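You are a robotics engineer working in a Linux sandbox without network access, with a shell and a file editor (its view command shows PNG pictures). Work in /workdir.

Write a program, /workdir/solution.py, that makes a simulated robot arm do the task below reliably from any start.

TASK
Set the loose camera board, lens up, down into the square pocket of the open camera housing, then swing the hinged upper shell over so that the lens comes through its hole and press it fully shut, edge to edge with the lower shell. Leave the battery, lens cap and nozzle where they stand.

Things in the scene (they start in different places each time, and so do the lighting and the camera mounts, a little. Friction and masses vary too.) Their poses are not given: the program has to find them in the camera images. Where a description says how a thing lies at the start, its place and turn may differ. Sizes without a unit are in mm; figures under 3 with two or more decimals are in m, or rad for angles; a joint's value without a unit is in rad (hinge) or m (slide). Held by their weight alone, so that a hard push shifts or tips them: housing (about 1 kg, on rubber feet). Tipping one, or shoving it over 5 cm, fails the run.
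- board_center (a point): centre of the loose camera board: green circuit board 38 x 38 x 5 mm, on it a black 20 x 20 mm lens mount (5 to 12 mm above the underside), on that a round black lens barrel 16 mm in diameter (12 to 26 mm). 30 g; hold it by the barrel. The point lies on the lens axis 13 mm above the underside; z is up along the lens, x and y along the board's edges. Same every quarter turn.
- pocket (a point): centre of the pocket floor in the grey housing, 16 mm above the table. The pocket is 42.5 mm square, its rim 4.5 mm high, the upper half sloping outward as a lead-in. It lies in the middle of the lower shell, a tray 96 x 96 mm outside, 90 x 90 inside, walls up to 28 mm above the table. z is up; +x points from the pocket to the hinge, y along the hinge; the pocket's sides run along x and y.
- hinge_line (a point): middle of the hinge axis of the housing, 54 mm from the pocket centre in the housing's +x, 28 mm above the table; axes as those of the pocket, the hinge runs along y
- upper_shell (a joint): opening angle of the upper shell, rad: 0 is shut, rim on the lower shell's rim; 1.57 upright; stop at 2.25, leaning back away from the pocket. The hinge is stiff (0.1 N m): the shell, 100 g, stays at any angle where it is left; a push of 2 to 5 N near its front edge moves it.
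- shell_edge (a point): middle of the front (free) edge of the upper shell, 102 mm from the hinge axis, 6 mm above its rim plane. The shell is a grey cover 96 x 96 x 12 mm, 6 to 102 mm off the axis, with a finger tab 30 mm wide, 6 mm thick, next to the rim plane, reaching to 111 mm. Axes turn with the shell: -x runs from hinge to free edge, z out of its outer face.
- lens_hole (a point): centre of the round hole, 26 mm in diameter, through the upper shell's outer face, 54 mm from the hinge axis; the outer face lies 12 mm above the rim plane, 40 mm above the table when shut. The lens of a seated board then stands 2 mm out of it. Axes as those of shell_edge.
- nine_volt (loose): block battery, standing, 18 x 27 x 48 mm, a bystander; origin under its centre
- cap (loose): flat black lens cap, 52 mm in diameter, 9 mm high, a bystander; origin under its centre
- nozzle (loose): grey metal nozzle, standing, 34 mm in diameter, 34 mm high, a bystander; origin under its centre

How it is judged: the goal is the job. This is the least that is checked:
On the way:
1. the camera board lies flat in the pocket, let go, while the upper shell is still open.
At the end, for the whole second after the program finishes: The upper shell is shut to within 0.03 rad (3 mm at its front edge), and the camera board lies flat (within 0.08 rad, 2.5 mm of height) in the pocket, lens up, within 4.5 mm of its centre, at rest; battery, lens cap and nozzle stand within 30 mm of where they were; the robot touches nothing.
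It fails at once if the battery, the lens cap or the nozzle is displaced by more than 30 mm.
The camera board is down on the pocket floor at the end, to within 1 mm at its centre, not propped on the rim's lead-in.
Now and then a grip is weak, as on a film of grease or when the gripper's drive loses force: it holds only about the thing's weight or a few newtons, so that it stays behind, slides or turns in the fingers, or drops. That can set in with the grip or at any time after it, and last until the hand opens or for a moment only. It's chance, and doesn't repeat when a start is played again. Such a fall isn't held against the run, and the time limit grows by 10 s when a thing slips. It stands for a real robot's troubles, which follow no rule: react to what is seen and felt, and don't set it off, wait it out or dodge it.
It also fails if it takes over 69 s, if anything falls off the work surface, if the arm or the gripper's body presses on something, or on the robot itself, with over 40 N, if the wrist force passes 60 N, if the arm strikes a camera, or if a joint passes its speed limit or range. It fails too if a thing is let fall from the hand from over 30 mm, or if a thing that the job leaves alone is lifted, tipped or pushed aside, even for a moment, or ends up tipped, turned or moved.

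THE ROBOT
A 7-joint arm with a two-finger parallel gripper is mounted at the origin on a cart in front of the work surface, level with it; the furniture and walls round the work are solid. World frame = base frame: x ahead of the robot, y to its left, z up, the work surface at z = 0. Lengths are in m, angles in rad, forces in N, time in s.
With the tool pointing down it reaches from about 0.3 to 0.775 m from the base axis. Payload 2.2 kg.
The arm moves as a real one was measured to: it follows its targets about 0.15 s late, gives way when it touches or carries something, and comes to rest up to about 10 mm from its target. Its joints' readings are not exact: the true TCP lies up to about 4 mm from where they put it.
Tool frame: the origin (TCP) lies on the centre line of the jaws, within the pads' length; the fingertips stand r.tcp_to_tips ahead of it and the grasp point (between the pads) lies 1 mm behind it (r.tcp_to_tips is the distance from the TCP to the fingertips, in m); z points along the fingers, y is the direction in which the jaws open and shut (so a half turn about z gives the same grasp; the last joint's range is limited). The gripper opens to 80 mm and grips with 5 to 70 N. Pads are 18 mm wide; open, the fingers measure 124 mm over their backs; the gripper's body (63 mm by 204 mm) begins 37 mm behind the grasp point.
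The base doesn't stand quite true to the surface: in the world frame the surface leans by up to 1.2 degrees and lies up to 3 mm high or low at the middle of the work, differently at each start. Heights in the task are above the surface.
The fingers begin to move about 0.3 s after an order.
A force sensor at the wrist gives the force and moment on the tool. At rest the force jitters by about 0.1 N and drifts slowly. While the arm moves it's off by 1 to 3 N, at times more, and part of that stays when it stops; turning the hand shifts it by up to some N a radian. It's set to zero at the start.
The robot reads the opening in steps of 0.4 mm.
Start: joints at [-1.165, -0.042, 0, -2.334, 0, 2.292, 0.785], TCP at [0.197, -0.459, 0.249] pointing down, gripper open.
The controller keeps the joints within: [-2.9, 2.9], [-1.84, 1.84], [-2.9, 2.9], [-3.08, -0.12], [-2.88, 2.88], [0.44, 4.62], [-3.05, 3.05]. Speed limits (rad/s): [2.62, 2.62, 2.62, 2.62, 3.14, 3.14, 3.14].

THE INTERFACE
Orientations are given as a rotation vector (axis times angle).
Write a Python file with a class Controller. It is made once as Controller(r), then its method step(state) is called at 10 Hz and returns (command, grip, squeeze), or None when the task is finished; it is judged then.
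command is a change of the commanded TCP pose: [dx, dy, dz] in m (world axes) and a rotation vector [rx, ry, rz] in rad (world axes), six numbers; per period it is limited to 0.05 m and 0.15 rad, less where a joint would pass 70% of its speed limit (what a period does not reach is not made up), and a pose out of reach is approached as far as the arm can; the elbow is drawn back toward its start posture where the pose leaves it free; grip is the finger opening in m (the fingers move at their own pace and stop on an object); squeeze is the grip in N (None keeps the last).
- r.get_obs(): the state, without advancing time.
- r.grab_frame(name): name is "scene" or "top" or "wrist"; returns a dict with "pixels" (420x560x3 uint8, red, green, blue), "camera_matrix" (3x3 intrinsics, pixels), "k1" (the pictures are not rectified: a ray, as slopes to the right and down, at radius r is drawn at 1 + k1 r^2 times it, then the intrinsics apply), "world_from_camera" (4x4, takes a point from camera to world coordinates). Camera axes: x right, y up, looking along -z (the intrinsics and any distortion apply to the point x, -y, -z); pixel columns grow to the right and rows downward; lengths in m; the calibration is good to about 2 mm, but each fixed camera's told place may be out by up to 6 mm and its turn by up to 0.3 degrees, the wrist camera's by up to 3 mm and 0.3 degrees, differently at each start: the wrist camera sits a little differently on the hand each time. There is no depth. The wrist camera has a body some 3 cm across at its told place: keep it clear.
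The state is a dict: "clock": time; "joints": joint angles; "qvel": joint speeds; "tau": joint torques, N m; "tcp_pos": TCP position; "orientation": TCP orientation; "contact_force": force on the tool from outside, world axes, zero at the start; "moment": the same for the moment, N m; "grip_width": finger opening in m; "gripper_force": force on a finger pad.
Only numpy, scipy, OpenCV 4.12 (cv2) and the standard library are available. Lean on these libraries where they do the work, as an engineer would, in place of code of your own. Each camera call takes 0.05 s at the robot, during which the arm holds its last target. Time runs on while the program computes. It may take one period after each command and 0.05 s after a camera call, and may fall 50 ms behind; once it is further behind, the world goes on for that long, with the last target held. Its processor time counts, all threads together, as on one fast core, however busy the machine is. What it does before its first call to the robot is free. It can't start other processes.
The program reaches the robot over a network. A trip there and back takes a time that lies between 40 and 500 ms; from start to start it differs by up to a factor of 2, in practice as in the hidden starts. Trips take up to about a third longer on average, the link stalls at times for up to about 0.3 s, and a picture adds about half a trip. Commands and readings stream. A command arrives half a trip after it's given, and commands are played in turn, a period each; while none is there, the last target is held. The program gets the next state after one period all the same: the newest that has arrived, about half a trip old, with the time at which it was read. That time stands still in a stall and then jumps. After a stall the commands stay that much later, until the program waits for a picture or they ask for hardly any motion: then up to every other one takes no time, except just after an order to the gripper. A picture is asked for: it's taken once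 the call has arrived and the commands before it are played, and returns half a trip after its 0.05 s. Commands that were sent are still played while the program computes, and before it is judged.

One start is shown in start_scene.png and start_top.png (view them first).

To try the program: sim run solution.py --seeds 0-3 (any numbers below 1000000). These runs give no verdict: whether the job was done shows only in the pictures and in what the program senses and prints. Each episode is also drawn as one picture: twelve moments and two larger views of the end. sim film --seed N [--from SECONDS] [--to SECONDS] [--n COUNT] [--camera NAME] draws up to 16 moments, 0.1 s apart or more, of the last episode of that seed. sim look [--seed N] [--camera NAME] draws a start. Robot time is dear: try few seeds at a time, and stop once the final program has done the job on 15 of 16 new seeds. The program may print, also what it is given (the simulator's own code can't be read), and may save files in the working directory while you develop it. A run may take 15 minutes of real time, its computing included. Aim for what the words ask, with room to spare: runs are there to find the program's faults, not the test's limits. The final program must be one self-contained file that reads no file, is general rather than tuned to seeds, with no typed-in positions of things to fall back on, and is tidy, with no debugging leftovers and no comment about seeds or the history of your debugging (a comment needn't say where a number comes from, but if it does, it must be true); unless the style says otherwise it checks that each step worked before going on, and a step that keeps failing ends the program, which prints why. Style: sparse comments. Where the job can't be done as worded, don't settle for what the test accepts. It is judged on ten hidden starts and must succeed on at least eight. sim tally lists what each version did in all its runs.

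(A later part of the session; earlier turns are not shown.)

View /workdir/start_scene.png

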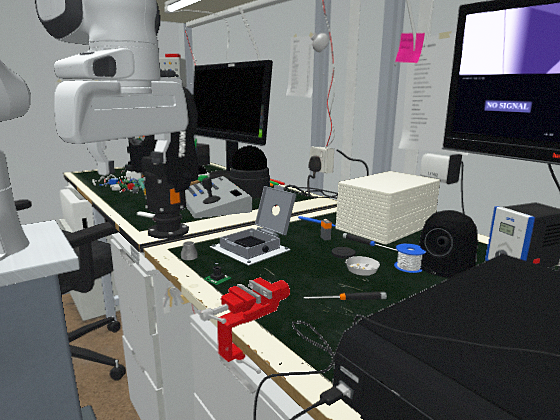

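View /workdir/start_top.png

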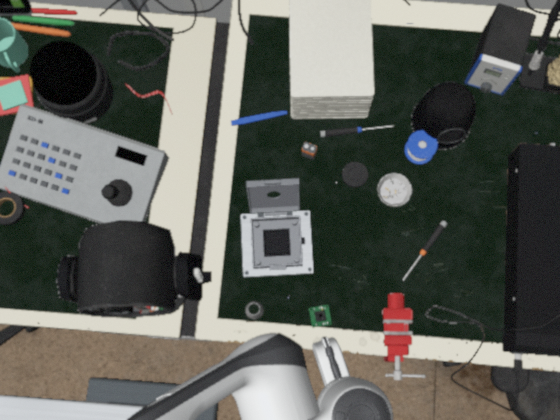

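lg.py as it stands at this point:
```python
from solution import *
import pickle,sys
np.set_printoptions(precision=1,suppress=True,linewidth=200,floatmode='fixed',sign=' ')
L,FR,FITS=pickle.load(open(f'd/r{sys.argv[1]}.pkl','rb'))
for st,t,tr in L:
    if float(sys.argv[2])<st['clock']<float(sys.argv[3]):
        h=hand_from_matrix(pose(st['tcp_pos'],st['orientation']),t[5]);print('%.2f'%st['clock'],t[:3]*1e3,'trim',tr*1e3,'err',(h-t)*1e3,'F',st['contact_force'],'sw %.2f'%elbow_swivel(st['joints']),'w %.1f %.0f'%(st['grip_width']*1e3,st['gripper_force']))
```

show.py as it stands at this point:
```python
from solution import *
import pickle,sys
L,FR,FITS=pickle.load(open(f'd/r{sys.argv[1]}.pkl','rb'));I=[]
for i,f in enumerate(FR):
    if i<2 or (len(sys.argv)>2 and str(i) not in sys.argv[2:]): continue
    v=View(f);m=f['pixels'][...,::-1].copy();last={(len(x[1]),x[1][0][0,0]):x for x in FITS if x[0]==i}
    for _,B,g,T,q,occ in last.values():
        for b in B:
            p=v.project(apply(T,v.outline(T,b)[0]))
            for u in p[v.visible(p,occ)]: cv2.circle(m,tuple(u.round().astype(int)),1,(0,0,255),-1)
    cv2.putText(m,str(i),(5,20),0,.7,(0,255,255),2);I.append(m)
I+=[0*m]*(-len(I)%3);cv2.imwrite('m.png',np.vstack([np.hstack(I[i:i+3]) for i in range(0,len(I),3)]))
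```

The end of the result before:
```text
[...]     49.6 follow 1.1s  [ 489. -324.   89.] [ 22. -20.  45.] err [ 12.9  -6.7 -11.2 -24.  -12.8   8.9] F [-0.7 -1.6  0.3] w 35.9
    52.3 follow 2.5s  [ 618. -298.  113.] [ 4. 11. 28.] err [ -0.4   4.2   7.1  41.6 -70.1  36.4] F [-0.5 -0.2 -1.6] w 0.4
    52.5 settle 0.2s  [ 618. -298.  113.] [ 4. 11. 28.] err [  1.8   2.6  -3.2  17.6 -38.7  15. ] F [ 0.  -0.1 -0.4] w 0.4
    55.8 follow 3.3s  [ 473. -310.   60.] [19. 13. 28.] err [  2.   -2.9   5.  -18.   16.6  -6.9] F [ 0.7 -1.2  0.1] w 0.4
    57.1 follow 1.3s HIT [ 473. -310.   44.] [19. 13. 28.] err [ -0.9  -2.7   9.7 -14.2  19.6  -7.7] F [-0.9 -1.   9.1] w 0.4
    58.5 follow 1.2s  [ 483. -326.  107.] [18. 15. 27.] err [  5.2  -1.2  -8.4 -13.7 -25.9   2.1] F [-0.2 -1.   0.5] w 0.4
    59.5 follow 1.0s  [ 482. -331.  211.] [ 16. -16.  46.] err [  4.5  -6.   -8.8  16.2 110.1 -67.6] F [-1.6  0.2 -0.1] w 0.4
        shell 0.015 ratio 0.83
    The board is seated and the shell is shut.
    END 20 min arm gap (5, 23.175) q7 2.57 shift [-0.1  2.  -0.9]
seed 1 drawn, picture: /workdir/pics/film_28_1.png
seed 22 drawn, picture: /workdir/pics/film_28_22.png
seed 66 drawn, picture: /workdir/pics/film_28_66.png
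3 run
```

```bash
cd /workdir; sed -n '/^seed 1:/,/^seed 22/p' o.txt | cut -c1-150; python3 lg.py 18 10.5 16.5 | cut -c1-160 | awk 'NR%2'; python3 lg.py 18 22.5 24.5 | cut -c1-160; python3 show.py 18; sim tally | tail -3
```

View /workdir/pics/film_28_1.png

View /workdir/m.png

```text
seed 1: ran (37.98 s, 1.38 s of it while the program computed)
  peaks (forces smoothed over 0.04 s; joint_speed as a share of its limit): {'wrist_N': 13.42, 'joint_speed': 0.4}
  printed:
    1.1 follow 1.1s  [ 102. -488.  248.] [  0.   0. -78.] err [12.6  3.7 -0.9  2.9 -2.9 25.7] F [-2.1  0.3  0.5] w 80.1
        fit 1 H 0.91 [ 431.8 -423.    -0. ] [17.8 -0.  -0. ] d [-0.2 -1.  -0. ]
        shell 1.838 ratio 0.82
    5.0 follow 3.9s  [ 451. -467.  212.] [ 22.   5. 103.] err [ -13.6    3.5    2.6  -40.2  -16.9 -162.4] F [-1.5  1.6  1.5] w 35.9
        fit 2 H 0.85 [ 436.5 -432.9    2.3] [18.3  0.4 -0.2] d [  4.7 -10.    2.3]
        fit 2 H 0.92 [ 436.5 -432.9    2.3] [18.3  0.4 -0.3] d [0.  0.  0.1]
        shell 1.814 ratio 0.60
    9.7 follow 4.4s  [ 499. -307.   82.] [  14.   -5. -110.] err [ -4.9  -0.7  10.3  21.   29.6 162.4] F [-0.2 -0.5 -1.2] w 35.9
    10.1 settle 0.4s  [ 499. -307.   82.] [  14.   -5. -110.] err [-3.4  0.8  1.6 10.3 22.6 24.3] F [-0.8 -0.6 -0.4] w 35.9
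        fit 3 B 0.95 [ 504.  -293.3    0.7] [-27.6   0.1  -0.1] d [ 0.   0.7 -1.6]
        fit 3 B 0.96 [ 503.8 -293.6    0.8] [-27.5   0.9  -1.1] d [-0.2 -0.3  0. ]
    11.5 follow 1.4s  [ 504. -293.   37.] [  14.   -6. -113.] err [-5.8  2.7  5.8  9.9 20.2 12.8] F [-0.9 -1.  -1.2] w 35.9
    12.7 settle 1.2s  [ 504. -293.   37.] [  14.   -6. -113.] err [-1.6  0.9  0.9  8.2  8.9  6.9] F [-1.2 -0.6  0.4] w 35.9
        fit 4 B 0.93 [ 504.1 -293.2    0.7] [-27.5   0.3  -0.1] d [ 0.1  0.2 -0.1]
        fit 4 B 0.96 [ 503.8 -293.6    0.7] [-27.6   1.4  -1.4] d [-0.3 -0.4  0. ]
    13.8 follow 1.1s  [ 504. -293.   25.] [  14.   -6. -112.] err [0.4 0.1 3.9 5.4 7.7 7.1] F [-1.3  0.2  1.5] w 35.9
    15.0 settle 1.2s  [ 504. -293.   25.] [  14.   -6. -112.] err [ 1.8  0.   2.7  1.9  4.7 10.5] F [-0.7  1.6  5.7] w 35.9
    15.9 set_jaws 0.9s  [ 504. -293.   25.] [  14.   -6. -112.] err [ 2.1  0.   2.5  1.4  4.4 10.9] F [-0.8  1.9  6.3] w 15.1
    17.1 follow 1.2s  [ 500. -304.   80.] [  14.   -6. -112.] err [  9.6  -6.6 -15.  -12.5 -19.1   1.1] F [-1.3 -0.4 -0.6] w 15.1
    19.3 follow 2.2s  [ 426. -437.   98.] [   6.  -13. -157.] err [  1.8  12.6  12.3   7.9  54.5 -20.5] F [-2.6 -0.8 -2. ] w 15.1
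    19.7 settle 0.4s  [ 426. -437.   98.] [   6.  -13. -157.] err [-2.5  2.2 -3.8  7.4 28.3 -7.1] F [-2.6 -0.2 -0.3] w 15.1
        fit 5 B 1.00 [ 423.2 -434.9   67.7] [-72.5   2.3   0.4] d [ 0.2 -0.1 -0.2]
        fit 5 H 0.93 [ 438.6 -432.2    2.6] [18.2  0.4 -0.3] d [2.1 0.7 0.2]
    21.1 follow 1.3s  [ 439. -432.   57.] [   6.  -14. -156.] err [ -4.7   4.1   4.4  11.5  20.8 -11.7] F [-2.3  0.3 -0.9] w 15.1
    21.5 settle 0.5s  [ 439. -432.   57.] [   6.  -14. -156.] err [ -1.5   3.   -1.1  12.4  13.4 -14.6] F [-2.5  0.4 -0.7] w 15.1
        fit 6 B 0.99 [ 437.2 -429.2   29.9] [-72.4   1.2   0.6] d [-0.1 -0.  -0. ]
        fit 6 H 0.90 [ 438.5 -432.2    2.7] [18.2  0.4 -0.3] d [-0.1  0.   0.1]
    22.5 follow 0.9s  [ 439. -432.   53.] [   6.  -14. -156.] err [ -0.6   1.2   1.4  10.4   8.2 -12.2] F [-2.2  0.1 -0.5] w 15.1
    22.7 settle 0.2s  [ 439. -432.   53.] [   6.  -14. -156.] err [ -0.3   0.5  -0.1   9.1   7.6 -10. ] F [-2.2  0.  -0.4] w 15.1
    23.7 follow 1.0s HIT [ 439. -432.   46.] [   6.  -14. -156.] err [-0.3  0.2 -0.2  8.2  7.8 -3. ] F [-3.6  2.   4.4] w 15.1
    24.9 set_jaws 1.0s  [ 439. -432.   46.] [   6.  -14. -156.] err [ 0.4 -0.7  0.4  6.8  5.5  5.1] F [-2.4  0.3 -0.4] w 35.9
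    26.0 follow 1.1s  [ 429. -437.  102.] [   6.  -13. -156.] err [ 10.8 -10.8 -11.2 -19.8 -19.8   7.2] F [-2.5  0.6 -0.4] w 35.9
        fit 7 B 0.93 [ 438.3 -432.9   18.2] [-71.7   0.1  -0. ] d [ 2.3  1.1 -0.4]
        fit 7 B 0.98 [ 437.9 -433.1   18.3] [-71.6   1.8  -0.6] d [-0.5 -0.2  0.1]
        fit 7 H 0.82 [ 438.3 -432.4    2.5] [18.2  0.4 -0.3] d [-0.2 -0.2 -0.2]
    28.2 follow 2.0s  [ 560. -392.  110.] [  -7.   22. -139.] err [ -0.8   5.4  13.1  19.2 -40.3  13.7] F [-1.   1.6 -0.4] w 0.4
    28.5 settle 0.3s  [ 560. -392.  110.] [  -7.   22. -139.] err [  0.   -1.   -4.   12.3 -24.2  11. ] F [-0.7 -0.1  0.8] w 0.4
    32.1 follow 3.6s  [ 410. -442.   61.] [   0.    0. -139.] err [ 0.7  0.1  4.3 -0.5 28.3 -3.4] F [-1.1  0.2 -0.1] w 0.4
    33.5 follow 1.4s HIT [ 410. -442.   43.] [   0.    0. -139.] err [-1.6 -0.2  9.3 -1.3 27.3 -3.5] F [-3.9  1.8  9.2] w 0.4
    34.9 follow 1.2s  [ 409. -442.  109.] [  -0.    2. -139.] err [  5.6  -7.4  -8.4 -13.7 -12.7  -1.7] F [-1.6 -0.6 -0.4] w 0.4
    35.8 follow 0.9s  [ 408. -456.  212.] [   4.  -11. -160.] err [  2.9  -8.2 -16.7 -44.6  63.9 124.5] F [-3.   0.3  1.9] w 0.4
        fit 8 B 0.80 [ 438.4 -432.3    2.6] [18.2  0.4 -0.3] d [0.  0.  0.1]
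        shell 0.000 ratio 0.47
    The board is seated and the shell is shut.
    END 18 min arm gap (4, 14.3417) q7 2.79 shift [1.  1.6 0.6]
seed 22: ran (52.73 s, 1.72 s of it while the program computed)
10.51 [ 499.6 -304.2   77.6] trim [ 0.0  0.0  0.0  0.0  0.0  0.0] err [-3.2 -1.4  6.1 13.3 26.8 44.7] F [-0.8 -0.6 -0.3] sw -0.02 w 35.9 0
10.71 [ 501.0 -300.6   66.4] trim [ 0.0  0.0  0.0  0.0  0.0  0.0] err [-4.3 -4.3 16.8 15.1 27.3 51.4] F [-1.0 -0.7 -0.0] sw -0.02 w 35.9 0
10.91 [ 502.4 -297.3   52.9] trim [ 0.0  0.0  0.0  0.0  0.0  0.0] err [-5.6 -4.4 26.6 13.4 22.9 31.5] F [-0.8 -0.2  0.5] sw -0.01 w 35.9 0
11.11 [ 503.5 -294.5   41.6] trim [ 0.0  0.0  0.0  0.0  0.0  0.0] err [-6.4 -2.7 26.5 11.2 21.9 18.4] F [-1.6 -0.5  0.4] sw -0.00 w 35.9 0
11.30 [ 504.0 -293.4   37.2] trim [ 0.0  0.0  0.0  0.0  0.0  0.0] err [-6.3 -0.3 16.8 10.2 22.1 14.9] F [-1.8  0.3 -0.3] sw 0.01 w 35.9 0
11.51 [ 504.0 -293.3   36.9] trim [ 0.0  0.0  0.0  0.0  0.0  0.0] err [-5.8  2.7  5.8  9.9 20.2 12.8] F [-0.9 -1.0 -1.2] sw 0.02 w 35.9 0
11.71 [ 504.0 -293.3   36.9] trim [ 0.6 -0.5 -0.3 -0.4 -1.1 -0.3] err [-5.0  3.6  2.7 11.0 15.8 10.0] F [-1.1 -0.7 -0.7] sw 0.02 w 35.9 0
11.91 [ 504.0 -293.3   36.9] trim [ 1.7 -1.5 -1.2 -1.7 -2.4 -0.3] err [-4.6  3.5  3.0 12.9 12.2  7.5] F [-1.3 -0.4 -0.2] sw 0.03 w 35.9 0
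12.11 [ 504.0 -293.3   36.9] trim [ 2.8 -2.4 -2.1 -2.9 -3.3 -0.3] err [-4.2  3.1  3.3 12.3 10.8  6.9] F [-1.3 -0.7 -0.6] sw 0.03 w 35.9 0
12.31 [ 504.0 -293.3   36.9] trim [ 3.9 -3.1 -2.9 -3.8 -3.9 -0.3] err [-3.7  2.4  2.9 10.5  9.7  6.8] F [-1.1 -0.3 -0.4] sw 0.04 w 35.9 0
12.51 [ 504.0 -293.3   36.9] trim [ 4.7 -3.6 -3.5 -4.1 -4.2 -0.3] err [-2.7  1.6  1.8  9.0  9.1  6.8] F [-1.5 -0.3  0.2] sw 0.04 w 35.9 0
12.71 [ 504.0 -293.3   36.7] trim [ 5.2 -3.9 -3.7 -4.2 -4.5 -0.3] err [-1.6  0.9  1.2  8.2  8.9  6.9] F [-1.2 -0.6  0.4] sw 0.05 w 35.9 0
13.14 [ 504.0 -293.3   34.2] trim [ 5.4 -3.9 -3.7 -4.3 -4.6 -0.3] err [-0.5  0.0  2.9  8.1  8.4  6.2] F [-1.2 -0.4 -0.0] sw 0.05 w 35.9 0
13.34 [ 504.1 -293.2   29.5] trim [ 5.4 -4.0 -3.7 -4.3 -4.8 -0.3] err [-0.3  0.0  7.3  7.7  8.5  5.9] F [-1.0 -0.2 -0.2] sw 0.06 w 35.9 0
13.54 [ 504.1 -293.2   25.8] trim [ 5.6 -4.0 -3.7 -4.3 -5.2 -0.3] err [-0.6  0.1  8.2  7.5  9.1  5.7] F [-1.4 -0.4 -0.2] sw 0.06 w 35.9 0
13.74 [ 504.1 -293.2   24.8] trim [ 5.7 -4.1 -3.7 -4.3 -5.6 -0.3] err [-0.6  0.1  4.3  7.1  9.5  6.3] F [-1.2  0.4  3.4] sw 0.06 w 35.9 0
13.94 [ 504.1 -293.2   24.8] trim [ 5.7 -4.1 -3.7 -4.3 -5.6 -0.3] err [ 0.7  0.1  3.7  4.7  7.2  7.6] F [-1.5  0.6  2.4] sw 0.07 w 35.9 0
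14.13 [ 504.1 -293.2   24.8] trim [ 5.5 -4.1 -4.6 -4.3 -5.6 -0.4] err [ 1.0  0.1  3.5  4.2  6.5  8.3] F [-1.6  0.8  2.7] sw 0.07 w 35.9 0
14.34 [ 504.1 -293.2   24.8] trim [ 5.2 -4.1 -5.6 -4.3 -5.6 -0.5] err [ 1.1  0.1  3.5  4.2  6.6  8.6] F [-1.6  1.1  3.2] sw 0.07 w 35.9 0
14.54 [ 504.1 -293.2   24.8] trim [ 4.8 -4.2 -6.5 -4.3 -5.6 -0.8] err [ 1.3  0.1  3.2  3.6  6.1  9.1] F [-1.2  1.2  4.0] sw 0.07 w 35.9 0
14.74 [ 504.1 -293.2   24.8] trim [ 4.4 -4.2 -7.4 -4.3 -5.6 -1.2] err [ 1.5  0.1  3.0  2.8  5.5  9.8] F [-1.3  1.1  4.8] sw 0.08 w 35.9 0
14.94 [ 504.1 -293.2   24.8] trim [ 4.0 -4.2 -8.2 -4.3 -5.6 -1.8] err [  1.7   0.0   2.8   2.2   5.0  10.3] F [-1.2  1.6  5.1] sw 0.08 w 35.9 0
15.14 [ 504.1 -293.2   24.8] trim [ 4.0 -4.2 -8.2 -4.3 -5.6 -1.8] err [  1.9   0.0   2.6   1.7   4.4  10.7] F [-0.8  1.7  6.0] sw 0.08 w 35.9 0
15.34 [ 504.1 -293.2   24.8] trim [ 4.0 -4.2 -8.2 -4.3 -5.6 -1.8] err [ 2.0 -0.0  2.5  1.3  4.0 10.8] F [-0.6  1.9  5.9] sw 0.08 w 35.9 0
15.54 [ 504.1 -293.2   24.8] trim [ 4.0 -4.2 -8.2 -4.3 -5.6 -1.8] err [  2.1   0.0   2.5   1.3   4.1  10.9] F [-0.7  1.9  6.2] sw 0.08 w 32.1 0
15.74 [ 504.1 -293.2   24.8] trim [ 4.0 -4.2 -8.2 -4.3 -5.6 -1.8] err [  2.1   0.0   2.5   1.4   4.2  10.9] F [-0.8  2.1  6.1] sw 0.09 w 15.1 30
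15.94 [ 504.1 -293.2   25.7] trim [ 4.0 -4.2 -8.2 -4.3 -5.6 -1.8] err [  2.1   0.0   1.6   1.4   4.4  10.9] F [-0.8  1.9  6.3] sw 0.09 w 15.1 30
16.14 [ 503.9 -293.7   33.7] trim [ 4.0 -4.2 -8.2 -4.3 -5.6 -1.8] err [ 2.3  0.5 -6.3  1.4  4.5 10.9] F [-1.0  2.1  6.0] sw 0.09 w 15.1 30
16.33 [ 502.9 -296.1   48.4] trim [ 4.0 -4.2 -8.2 -4.3 -5.6 -1.8] err [  3.4   3.0 -21.0   1.6   4.6  10.6] F [-0.9  2.1  5.2] sw 0.09 w 15.1 30
22.58 [ 439.2 -431.5   52.6] trim [  4.1  -5.8  -2.8  -7.8 -10.5   8.9] err [ -0.5   0.9   0.3   9.7   7.9 -11.3] F [-1.9  0.4 -0.5] sw 0.09 w 15.1 30
22.68 [ 439.2 -431.5   52.5] trim [  4.1  -5.9  -2.8  -7.9 -10.5   9.2] err [ -0.3   0.5   0.0   9.1   7.6 -10.0] F [-2.2  0.0 -0.4] sw 0.09 w 15.1 30
22.78 [ 439.2 -431.5   52.0] trim [  4.2  -5.9  -2.8  -8.0 -10.5   9.3] err [-0.1  0.3  0.5  8.8  7.3 -8.8] F [-2.4  0.4 -0.5] sw 0.09 w 15.1 30
22.88 [ 439.2 -431.5   51.1] trim [  4.2  -5.9  -2.8  -8.1 -10.5   9.3] err [-0.0  0.2  1.6  8.8  7.1 -7.7] F [-2.3  0.5 -0.6] sw 0.09 w 15.1 30
22.98 [ 439.2 -431.5   49.8] trim [  4.2  -6.0  -2.8  -8.3 -10.5   9.3] err [-0.0  0.1  2.9  8.9  7.0 -6.7] F [-2.2  0.3 -0.5] sw 0.09 w 15.1 30
23.08 [ 439.2 -431.5   48.4] trim [  4.2  -6.0  -2.8  -8.4 -10.5   9.3] err [-0.1  0.1  4.2  8.9  7.1 -5.7] F [-2.1  0.6 -0.7] sw 0.09 w 15.1 30
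23.18 [ 439.2 -431.5   47.0] trim [  4.2  -6.0  -2.8  -8.5 -10.5   9.3] err [-0.1  0.1  5.1  8.9  7.2 -4.9] F [-2.2  0.3 -0.5] sw 0.09 w 15.1 30
23.28 [ 439.2 -431.5   45.6] trim [  4.2  -6.0  -2.8  -8.7 -10.5   9.3] err [-0.3  0.2  5.5  8.9  7.4 -4.5] F [-2.7  0.6 -0.4] sw 0.09 w 15.1 30
23.38 [ 439.2 -431.5   44.2] trim [  4.3  -6.1  -2.8  -8.8 -10.5   9.3] err [-0.4  0.3  5.5  8.8  7.6 -4.0] F [-2.3  0.4 -0.3] sw 0.09 w 15.1 30
23.48 [ 439.2 -431.5   42.8] trim [  4.3  -6.1  -2.8  -8.8 -10.5   9.3] err [-0.4  0.3  5.4  8.6  7.8 -3.7] F [-2.3  0.1 -0.7] sw 0.10 w 15.1 30
23.58 [ 439.2 -431.5   41.4] trim [  4.4  -6.2  -2.8  -8.9 -10.5   9.3] err [-0.4  0.3  5.3  8.5  7.9 -3.3] F [-3.0  0.5 -0.6] sw 0.10 w 15.1 30
23.68 [ 439.2 -431.5   45.6] trim [  4.4  -6.2  -2.8  -8.9 -10.5   9.3] err [-0.3  0.2 -0.2  8.2  7.8 -3.0] F [-3.6  2.0  4.4] sw 0.10 w 15.1 30
23.78 [ 439.2 -431.5   45.6] trim [  4.4  -6.2  -2.8  -8.9 -10.5   9.3] err [ 0.1 -0.1 -0.2  7.3  6.8 -2.3] F [-2.4  0.7  1.6] sw 0.10 w 15.1 30
23.88 [ 439.2 -431.5   45.6] trim [  4.4  -6.2  -2.8  -8.9 -10.5   9.3] err [ 0.3 -0.2 -0.3  6.9  6.2 -1.7] F [-2.7  1.0  2.8] sw 0.10 w 15.1 30
23.98 [ 439.2 -431.5   45.6] trim [  4.4  -6.2  -2.8  -8.9 -10.5   9.3] err [ 0.4 -0.4 -0.2  6.7  6.0 -0.9] F [-2.2  0.7 -0.5] sw 0.10 w 15.1 30
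24.07 [ 439.2 -431.5   45.6] trim [  4.4  -6.2  -2.8  -8.9 -10.5   9.3] err [ 0.3 -0.5 -0.1  6.5  6.1 -0.0] F [-2.5  0.3 -0.7] sw 0.10 w 15.1 30
24.18 [ 439.2 -431.5   45.6] trim [  4.4  -6.2  -2.8  -8.9 -10.5   9.3] err [ 0.3 -0.6 -0.0  6.4  6.1  0.7] F [-2.4  0.3 -0.6] sw 0.10 w 15.1 30
24.28 [ 439.2 -431.5   45.6] trim [  4.4  -6.2  -2.8  -8.9 -10.5   9.3] err [ 0.3 -0.6  0.0  6.5  6.1  1.5] F [-2.4  0.2 -0.6] sw 0.10 w 15.1 30
24.38 [ 439.2 -431.5   45.6] trim [  4.4  -6.2  -2.8  -8.9 -10.5   9.3] err [ 0.3 -0.6  0.1  6.6  6.0  2.2] F [-2.4  0.3 -0.6] sw 0.10 w 18.9 0
24.48 [ 439.2 -431.5   45.6] trim [  4.4  -6.2  -2.8  -8.9 -10.5   9.3] err [ 0.4 -0.6  0.2  6.6  5.8  2.8] F [-2.1  0.4 -0.4] sw 0.10 w 28.4 0
version 14, dev.py: 1 runs, on seeds 66; peak wrist force 3 N, highest fall 0 mm, largest shift of a thing to be left alone 0 mm
version 15, dev.py: 3 runs, on seeds 1,22,66; peak wrist force 14 N, highest fall 0 mm, largest shift of a thing to be left alone 0 mm
The program as it stands hasn't run.
```

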